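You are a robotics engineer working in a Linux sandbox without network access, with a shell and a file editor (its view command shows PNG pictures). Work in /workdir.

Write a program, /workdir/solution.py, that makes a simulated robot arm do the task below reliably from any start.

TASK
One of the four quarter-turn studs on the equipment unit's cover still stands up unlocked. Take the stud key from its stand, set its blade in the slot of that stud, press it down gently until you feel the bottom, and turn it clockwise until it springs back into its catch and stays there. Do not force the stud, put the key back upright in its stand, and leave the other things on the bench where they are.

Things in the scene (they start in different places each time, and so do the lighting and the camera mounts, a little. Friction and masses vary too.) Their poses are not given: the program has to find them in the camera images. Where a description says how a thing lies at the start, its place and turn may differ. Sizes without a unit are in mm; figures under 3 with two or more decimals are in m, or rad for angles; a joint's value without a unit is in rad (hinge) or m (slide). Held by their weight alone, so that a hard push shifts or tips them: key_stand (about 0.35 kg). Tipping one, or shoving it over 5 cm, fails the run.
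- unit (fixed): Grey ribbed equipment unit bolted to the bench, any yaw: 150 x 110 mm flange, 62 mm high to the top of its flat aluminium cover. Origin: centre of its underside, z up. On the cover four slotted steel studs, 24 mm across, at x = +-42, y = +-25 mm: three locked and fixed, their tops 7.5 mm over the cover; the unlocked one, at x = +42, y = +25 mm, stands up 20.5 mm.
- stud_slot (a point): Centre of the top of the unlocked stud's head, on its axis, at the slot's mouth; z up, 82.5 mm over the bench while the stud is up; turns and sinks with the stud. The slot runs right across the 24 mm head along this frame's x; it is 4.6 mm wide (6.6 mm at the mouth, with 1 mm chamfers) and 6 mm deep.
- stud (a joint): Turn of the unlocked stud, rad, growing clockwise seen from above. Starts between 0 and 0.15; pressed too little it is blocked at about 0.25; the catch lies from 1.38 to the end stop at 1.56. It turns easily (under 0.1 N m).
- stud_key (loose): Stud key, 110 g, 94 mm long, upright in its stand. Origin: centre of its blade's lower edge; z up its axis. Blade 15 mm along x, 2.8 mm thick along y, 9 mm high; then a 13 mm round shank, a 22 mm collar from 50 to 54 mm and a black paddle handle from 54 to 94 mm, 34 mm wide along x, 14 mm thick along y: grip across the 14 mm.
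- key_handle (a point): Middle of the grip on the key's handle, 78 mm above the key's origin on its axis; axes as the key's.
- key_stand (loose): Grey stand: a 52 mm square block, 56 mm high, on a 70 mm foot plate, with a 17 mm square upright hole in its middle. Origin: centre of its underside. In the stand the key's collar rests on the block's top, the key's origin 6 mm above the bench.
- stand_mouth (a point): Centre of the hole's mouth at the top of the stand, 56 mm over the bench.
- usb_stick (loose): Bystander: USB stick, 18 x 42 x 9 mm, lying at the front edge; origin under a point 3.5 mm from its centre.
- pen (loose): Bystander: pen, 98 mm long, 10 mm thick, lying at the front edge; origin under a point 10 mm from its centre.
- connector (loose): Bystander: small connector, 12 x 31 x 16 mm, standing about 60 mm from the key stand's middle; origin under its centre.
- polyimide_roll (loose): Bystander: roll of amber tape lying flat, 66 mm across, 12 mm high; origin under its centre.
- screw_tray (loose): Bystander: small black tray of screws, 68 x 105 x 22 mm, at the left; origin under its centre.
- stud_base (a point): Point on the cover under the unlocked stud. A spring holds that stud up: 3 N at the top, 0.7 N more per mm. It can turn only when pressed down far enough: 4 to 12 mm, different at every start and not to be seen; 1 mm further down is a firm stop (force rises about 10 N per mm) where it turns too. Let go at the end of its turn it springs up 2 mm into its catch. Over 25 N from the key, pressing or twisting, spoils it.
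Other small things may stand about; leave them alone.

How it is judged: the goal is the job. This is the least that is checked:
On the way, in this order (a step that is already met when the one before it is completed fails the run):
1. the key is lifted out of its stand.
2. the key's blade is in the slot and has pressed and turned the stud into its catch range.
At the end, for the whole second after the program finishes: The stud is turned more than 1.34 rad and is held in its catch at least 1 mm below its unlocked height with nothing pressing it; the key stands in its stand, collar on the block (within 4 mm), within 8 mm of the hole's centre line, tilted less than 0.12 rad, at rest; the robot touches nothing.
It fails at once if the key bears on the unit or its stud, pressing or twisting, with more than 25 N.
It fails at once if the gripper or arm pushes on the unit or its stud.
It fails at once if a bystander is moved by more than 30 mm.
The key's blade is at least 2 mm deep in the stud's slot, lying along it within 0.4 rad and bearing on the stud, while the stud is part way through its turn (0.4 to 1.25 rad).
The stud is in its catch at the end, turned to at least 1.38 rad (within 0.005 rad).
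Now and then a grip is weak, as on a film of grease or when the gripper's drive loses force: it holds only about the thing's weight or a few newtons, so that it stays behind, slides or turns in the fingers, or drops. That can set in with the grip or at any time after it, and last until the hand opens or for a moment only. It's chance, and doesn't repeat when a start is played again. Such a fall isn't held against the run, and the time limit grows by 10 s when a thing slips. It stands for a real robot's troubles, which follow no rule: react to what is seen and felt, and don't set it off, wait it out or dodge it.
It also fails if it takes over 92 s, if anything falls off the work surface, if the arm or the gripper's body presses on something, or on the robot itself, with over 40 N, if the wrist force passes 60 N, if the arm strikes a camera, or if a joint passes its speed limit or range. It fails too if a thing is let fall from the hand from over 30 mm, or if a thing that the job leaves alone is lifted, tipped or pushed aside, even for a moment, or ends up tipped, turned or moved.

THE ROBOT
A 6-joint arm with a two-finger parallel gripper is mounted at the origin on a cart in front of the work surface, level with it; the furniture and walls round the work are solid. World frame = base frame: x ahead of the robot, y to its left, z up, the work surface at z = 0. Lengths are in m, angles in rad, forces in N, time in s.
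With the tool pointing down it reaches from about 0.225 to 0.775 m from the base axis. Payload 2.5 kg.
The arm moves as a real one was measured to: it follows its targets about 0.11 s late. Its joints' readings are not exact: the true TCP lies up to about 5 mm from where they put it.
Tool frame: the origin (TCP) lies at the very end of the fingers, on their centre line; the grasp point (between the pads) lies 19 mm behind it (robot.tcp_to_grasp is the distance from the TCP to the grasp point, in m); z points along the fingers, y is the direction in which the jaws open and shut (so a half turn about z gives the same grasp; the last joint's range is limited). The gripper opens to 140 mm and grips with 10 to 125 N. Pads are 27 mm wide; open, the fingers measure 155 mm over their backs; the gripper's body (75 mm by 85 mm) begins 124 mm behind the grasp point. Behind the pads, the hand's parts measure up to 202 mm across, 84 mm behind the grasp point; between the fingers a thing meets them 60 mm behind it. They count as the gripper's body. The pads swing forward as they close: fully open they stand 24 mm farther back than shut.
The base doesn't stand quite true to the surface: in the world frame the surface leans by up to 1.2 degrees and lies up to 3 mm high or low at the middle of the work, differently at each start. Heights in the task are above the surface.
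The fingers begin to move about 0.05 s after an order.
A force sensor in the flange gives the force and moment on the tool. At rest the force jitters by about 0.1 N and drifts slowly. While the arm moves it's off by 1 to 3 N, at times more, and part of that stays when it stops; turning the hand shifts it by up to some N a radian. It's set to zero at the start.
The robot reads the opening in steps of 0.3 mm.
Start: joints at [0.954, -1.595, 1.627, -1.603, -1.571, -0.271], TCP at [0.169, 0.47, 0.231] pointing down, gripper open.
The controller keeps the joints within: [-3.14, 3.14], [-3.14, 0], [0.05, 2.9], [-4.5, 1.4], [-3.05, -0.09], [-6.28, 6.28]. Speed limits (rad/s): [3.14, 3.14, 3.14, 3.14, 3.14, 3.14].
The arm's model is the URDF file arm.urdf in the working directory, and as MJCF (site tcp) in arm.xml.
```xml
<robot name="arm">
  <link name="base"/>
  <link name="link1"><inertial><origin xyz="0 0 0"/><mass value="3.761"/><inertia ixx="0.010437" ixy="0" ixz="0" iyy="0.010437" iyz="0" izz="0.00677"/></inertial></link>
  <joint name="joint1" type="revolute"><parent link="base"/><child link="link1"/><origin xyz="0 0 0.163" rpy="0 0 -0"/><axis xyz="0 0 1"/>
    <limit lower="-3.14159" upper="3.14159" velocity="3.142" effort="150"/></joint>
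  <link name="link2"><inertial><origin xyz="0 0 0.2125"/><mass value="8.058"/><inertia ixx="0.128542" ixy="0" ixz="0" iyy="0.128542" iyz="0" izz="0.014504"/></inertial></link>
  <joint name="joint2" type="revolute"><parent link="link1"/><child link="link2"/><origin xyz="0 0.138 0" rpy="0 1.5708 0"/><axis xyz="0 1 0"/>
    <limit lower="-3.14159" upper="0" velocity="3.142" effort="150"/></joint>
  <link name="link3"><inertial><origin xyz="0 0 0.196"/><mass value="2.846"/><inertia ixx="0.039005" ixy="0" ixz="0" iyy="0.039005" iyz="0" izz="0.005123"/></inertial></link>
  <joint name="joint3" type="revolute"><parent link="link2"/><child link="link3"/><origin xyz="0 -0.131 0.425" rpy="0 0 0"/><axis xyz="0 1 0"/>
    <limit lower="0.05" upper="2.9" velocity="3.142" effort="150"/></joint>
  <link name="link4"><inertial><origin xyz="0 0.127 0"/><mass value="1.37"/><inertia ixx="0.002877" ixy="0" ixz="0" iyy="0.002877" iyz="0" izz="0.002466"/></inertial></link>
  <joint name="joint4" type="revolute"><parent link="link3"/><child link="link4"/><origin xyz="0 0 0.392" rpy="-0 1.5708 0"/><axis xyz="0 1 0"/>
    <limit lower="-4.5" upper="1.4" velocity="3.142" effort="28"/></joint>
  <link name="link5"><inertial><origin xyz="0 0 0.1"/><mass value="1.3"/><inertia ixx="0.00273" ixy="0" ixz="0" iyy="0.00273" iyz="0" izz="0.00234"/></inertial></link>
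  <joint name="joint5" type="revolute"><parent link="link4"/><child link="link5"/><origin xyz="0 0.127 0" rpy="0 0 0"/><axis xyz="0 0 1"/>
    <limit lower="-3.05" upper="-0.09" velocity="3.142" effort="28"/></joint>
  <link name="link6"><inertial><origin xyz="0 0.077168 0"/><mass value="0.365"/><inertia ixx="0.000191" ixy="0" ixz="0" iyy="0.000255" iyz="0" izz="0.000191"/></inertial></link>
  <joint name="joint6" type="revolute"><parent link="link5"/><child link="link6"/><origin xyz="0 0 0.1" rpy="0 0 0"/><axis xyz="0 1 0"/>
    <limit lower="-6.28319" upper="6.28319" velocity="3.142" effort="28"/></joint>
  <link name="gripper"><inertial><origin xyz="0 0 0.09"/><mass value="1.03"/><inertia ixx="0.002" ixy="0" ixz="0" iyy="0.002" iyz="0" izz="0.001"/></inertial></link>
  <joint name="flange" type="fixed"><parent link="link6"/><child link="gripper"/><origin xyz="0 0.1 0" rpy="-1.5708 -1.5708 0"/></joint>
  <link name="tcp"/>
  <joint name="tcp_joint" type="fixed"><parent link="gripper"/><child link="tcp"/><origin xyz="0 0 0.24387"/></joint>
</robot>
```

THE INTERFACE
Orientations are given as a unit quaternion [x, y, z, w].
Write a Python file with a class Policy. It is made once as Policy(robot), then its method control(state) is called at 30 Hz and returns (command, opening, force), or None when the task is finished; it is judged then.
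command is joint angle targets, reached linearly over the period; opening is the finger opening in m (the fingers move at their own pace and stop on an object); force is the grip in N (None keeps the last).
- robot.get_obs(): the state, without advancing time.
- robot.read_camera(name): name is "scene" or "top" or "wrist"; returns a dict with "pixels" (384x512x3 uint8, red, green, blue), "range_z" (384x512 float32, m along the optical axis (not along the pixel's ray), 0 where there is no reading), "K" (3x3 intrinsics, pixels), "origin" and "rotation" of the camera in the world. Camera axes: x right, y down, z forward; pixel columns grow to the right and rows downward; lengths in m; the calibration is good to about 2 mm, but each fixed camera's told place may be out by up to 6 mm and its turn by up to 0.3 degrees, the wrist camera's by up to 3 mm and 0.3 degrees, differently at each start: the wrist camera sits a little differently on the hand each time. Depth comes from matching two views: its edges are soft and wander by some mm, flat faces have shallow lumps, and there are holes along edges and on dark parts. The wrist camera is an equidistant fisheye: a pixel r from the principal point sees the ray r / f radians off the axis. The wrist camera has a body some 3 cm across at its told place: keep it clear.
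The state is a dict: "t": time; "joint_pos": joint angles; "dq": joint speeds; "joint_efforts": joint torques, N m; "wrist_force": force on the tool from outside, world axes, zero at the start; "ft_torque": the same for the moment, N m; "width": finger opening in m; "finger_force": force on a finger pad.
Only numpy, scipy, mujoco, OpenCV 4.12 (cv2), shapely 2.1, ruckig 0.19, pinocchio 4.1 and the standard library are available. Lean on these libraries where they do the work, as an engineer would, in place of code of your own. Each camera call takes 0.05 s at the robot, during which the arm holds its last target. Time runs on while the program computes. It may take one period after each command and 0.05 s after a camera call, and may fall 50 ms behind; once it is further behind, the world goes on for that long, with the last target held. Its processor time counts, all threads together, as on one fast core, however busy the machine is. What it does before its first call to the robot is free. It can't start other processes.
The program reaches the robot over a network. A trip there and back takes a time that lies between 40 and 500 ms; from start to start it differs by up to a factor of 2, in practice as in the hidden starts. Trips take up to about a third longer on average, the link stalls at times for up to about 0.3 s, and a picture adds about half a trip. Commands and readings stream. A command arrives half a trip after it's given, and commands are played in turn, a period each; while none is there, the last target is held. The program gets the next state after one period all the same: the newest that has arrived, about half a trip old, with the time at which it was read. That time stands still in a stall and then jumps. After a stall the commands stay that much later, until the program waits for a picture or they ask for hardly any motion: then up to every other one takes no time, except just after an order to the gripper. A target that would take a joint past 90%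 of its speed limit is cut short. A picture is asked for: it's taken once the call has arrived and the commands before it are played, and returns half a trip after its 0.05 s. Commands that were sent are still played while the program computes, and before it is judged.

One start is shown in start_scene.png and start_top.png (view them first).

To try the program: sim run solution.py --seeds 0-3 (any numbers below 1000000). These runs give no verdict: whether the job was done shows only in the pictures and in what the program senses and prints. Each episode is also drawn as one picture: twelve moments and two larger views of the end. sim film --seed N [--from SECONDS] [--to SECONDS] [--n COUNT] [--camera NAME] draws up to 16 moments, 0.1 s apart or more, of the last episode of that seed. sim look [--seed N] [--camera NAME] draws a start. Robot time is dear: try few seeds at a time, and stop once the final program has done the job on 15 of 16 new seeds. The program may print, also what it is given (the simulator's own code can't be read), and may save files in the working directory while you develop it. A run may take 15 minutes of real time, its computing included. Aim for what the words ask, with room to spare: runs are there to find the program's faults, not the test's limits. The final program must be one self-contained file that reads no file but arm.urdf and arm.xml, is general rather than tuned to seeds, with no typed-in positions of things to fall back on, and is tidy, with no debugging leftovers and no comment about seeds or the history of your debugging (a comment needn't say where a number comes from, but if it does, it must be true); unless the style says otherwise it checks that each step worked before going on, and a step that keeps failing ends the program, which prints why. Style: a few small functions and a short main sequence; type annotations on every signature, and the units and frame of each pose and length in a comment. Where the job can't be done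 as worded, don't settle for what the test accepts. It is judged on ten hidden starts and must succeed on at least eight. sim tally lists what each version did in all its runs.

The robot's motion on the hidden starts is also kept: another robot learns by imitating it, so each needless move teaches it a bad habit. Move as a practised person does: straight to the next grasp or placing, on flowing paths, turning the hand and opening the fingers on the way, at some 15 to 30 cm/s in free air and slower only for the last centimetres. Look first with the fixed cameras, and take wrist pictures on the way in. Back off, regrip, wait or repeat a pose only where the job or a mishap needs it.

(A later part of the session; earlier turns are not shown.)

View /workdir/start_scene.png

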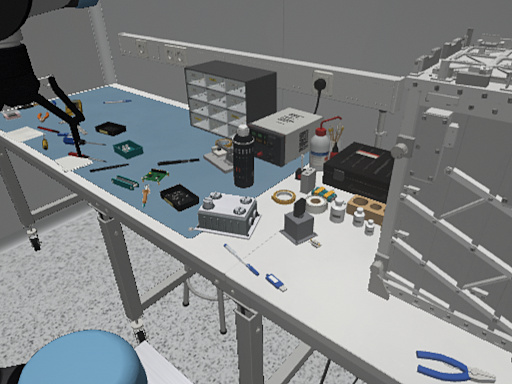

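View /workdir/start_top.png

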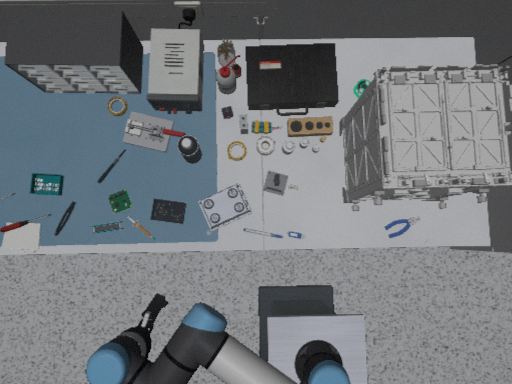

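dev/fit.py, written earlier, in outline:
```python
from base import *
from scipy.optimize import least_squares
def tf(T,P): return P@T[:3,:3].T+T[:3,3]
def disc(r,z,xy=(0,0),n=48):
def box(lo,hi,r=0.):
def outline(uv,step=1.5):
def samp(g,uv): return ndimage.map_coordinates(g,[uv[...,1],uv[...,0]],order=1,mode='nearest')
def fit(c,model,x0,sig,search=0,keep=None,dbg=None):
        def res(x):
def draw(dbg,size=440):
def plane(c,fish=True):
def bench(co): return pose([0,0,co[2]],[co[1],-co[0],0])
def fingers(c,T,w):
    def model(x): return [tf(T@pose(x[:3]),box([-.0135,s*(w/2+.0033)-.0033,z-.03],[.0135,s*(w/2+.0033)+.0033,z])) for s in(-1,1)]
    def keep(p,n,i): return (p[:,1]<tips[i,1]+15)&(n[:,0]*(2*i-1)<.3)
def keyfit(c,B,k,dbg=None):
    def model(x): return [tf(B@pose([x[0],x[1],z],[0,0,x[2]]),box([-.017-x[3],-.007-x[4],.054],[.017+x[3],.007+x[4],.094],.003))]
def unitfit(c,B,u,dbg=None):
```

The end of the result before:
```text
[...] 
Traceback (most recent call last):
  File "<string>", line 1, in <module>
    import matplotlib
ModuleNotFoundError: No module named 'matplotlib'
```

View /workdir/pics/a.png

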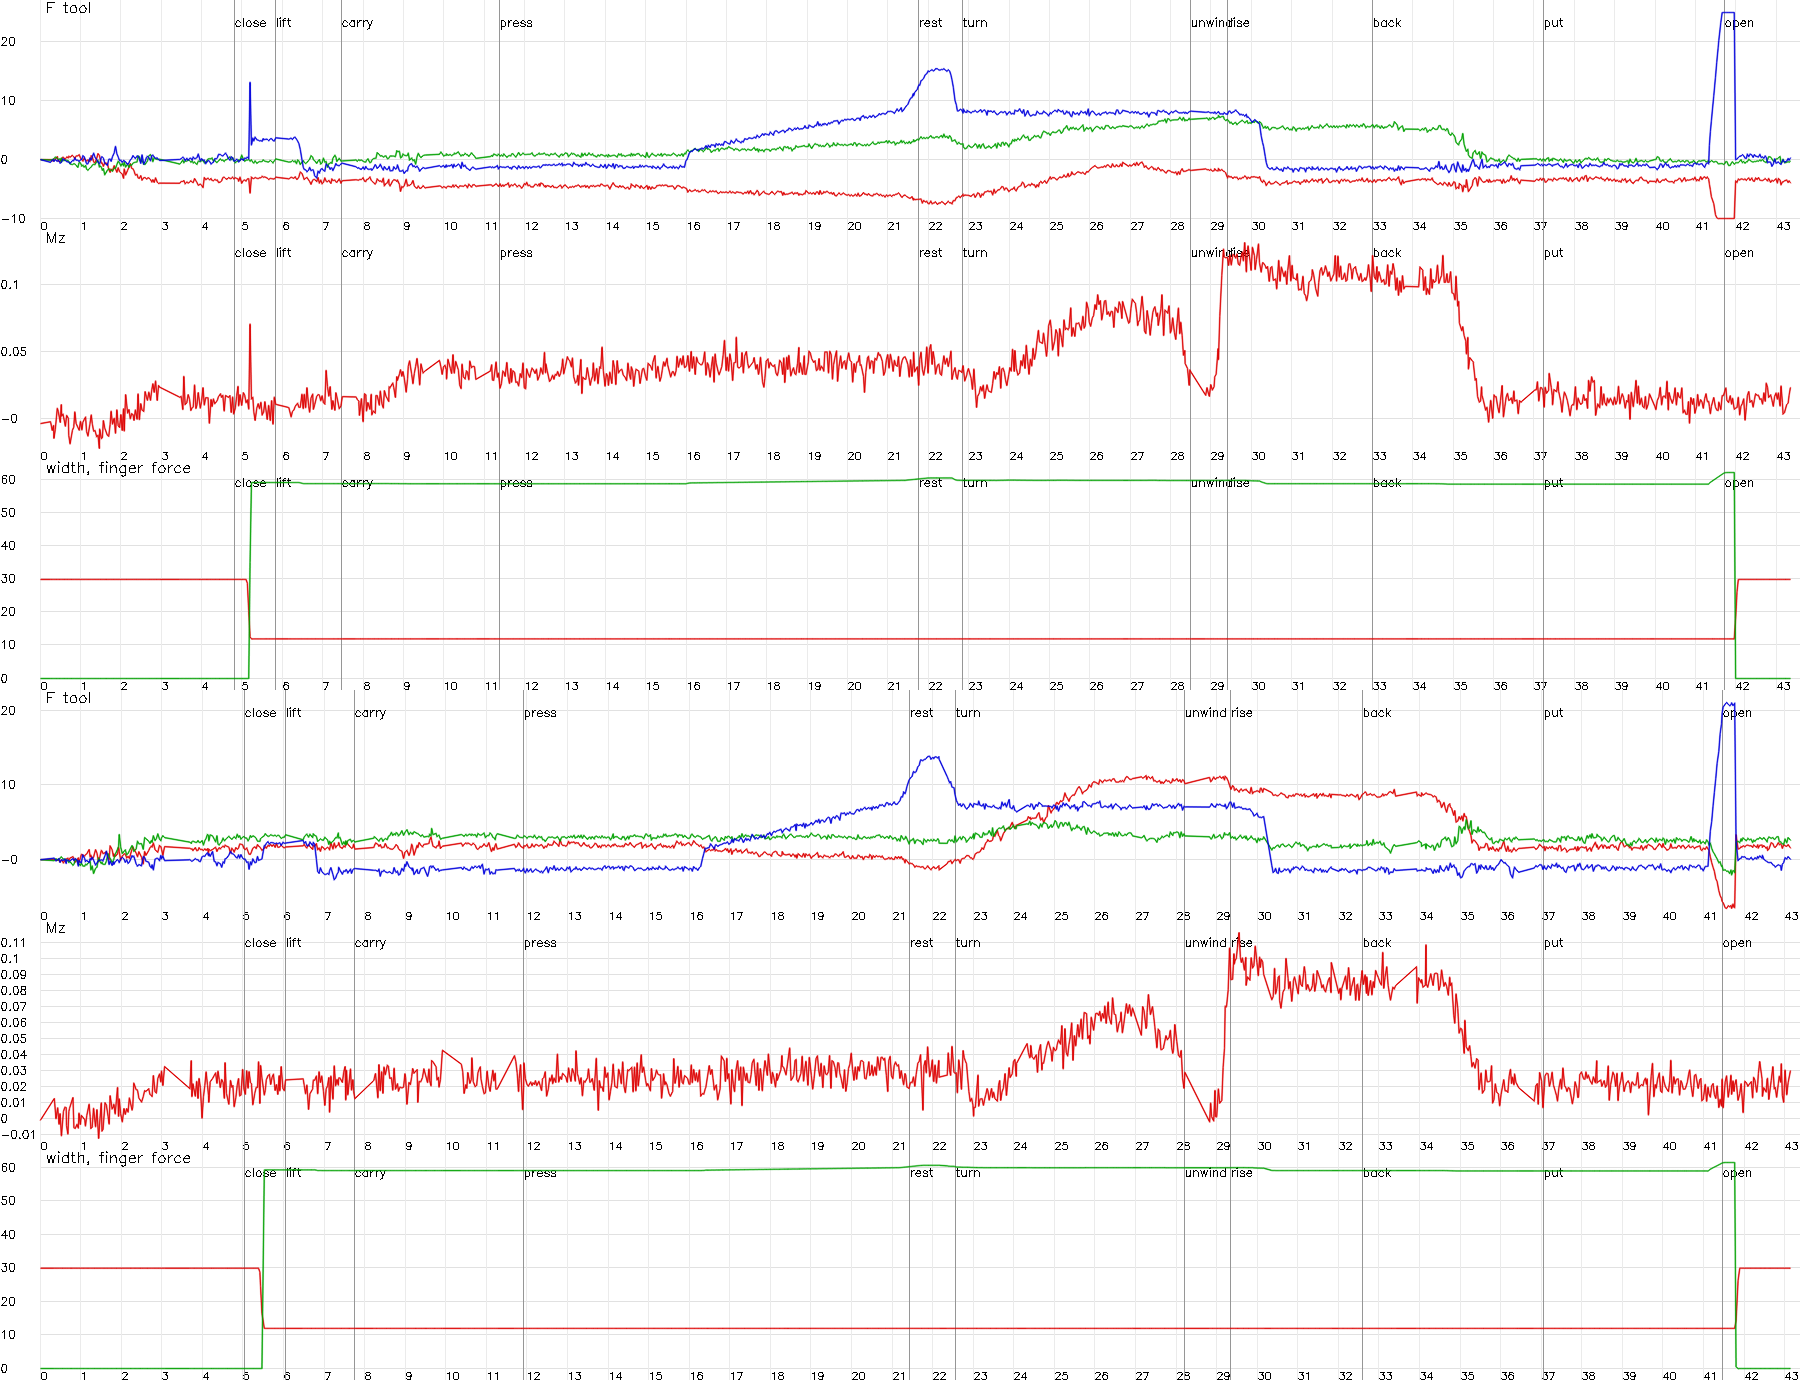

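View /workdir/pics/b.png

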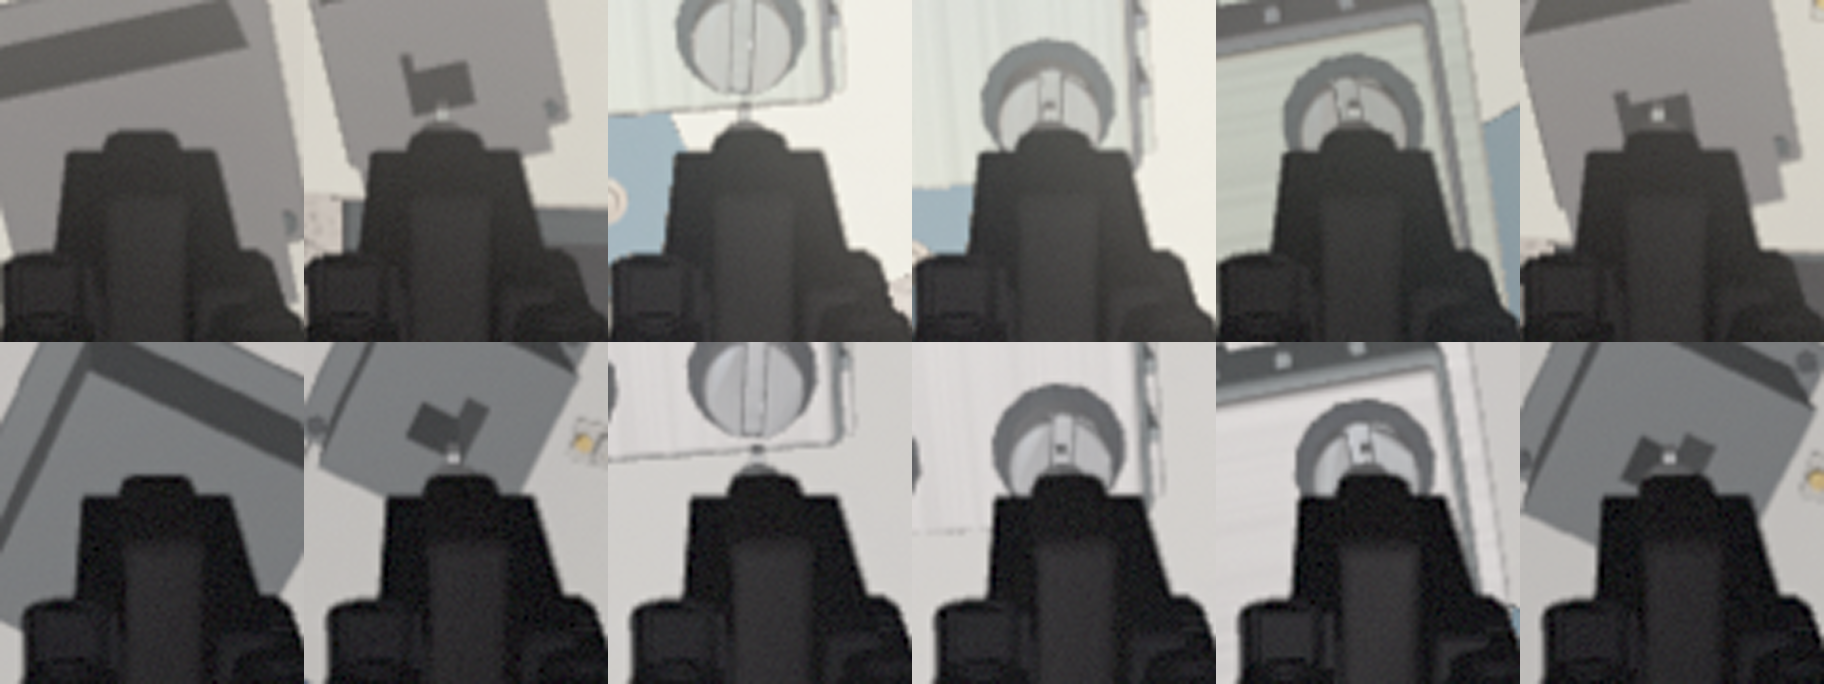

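```bash
cd /workdir; cat > dev/v9.py <<'E'
import sys;sys.path.insert(0,'dev')
from fit import *
import glob
inv=np.linalg.inv
ims=[]
for f in sorted(glob.glob('data/r2_*')):
    p,log=pickle.load(open(f,'rb'));row=[]
    for n in ['l','s','t','r']:
        c=p[n];P=tf(inv(fk(c['q'])@inv(p['G'])),cloud(c,True));ok=c['range_z']>0
        s=np.s_[180:320,238:298]
        h=cv2.applyColorMap(np.clip((P[s][...,2]+.03)/.14*255,0,255).astype('u1'),cv2.COLORMAP_TURBO);h[~ok[s]]=0
        row.append(cv2.resize(np.hstack([(255*(c['pixels'][s][...,::-1]/255.)**.6).astype('u1'),h]),None,fx=3.8,fy=3.8,interpolation=cv2.INTER_NEAREST))
        m=ok&(abs(P[...,1])<.004)&(abs(P[...,0])<.011)&(abs(P[...,2]-.094)<.01);print(m.sum(),np.polyfit(P[m][:,0],P[m][:,2],1),np.std(P[m][:,2]))
    ims.append(np.hstack(row))
cv2.imwrite('pics/a.png',np.vstack(ims))
E
python dev/v9.py; sim film --seed 2 --from 4.5 --to 8 --n 12 --camera wrist
```

View /workdir/pics/a.png

```text
366 [-0.0053  0.0936] 0.0006159082016079647
422 [-0.0065  0.0935] 0.0005962912940192444
401 [-0.0003  0.0943] 0.0006011494397984455
399 [-0.0133  0.0938] 0.000635882017077063
404 [-0.0015  0.0932] 0.0005989033154745639
379 [-0.0045  0.0931] 0.0005861324812049163
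347 [0.0007 0.0939] 0.0006418636857365366
405 [-0.0067  0.0934] 0.0006108191489424373
picture: /workdir/pics/part_0_2.png
```

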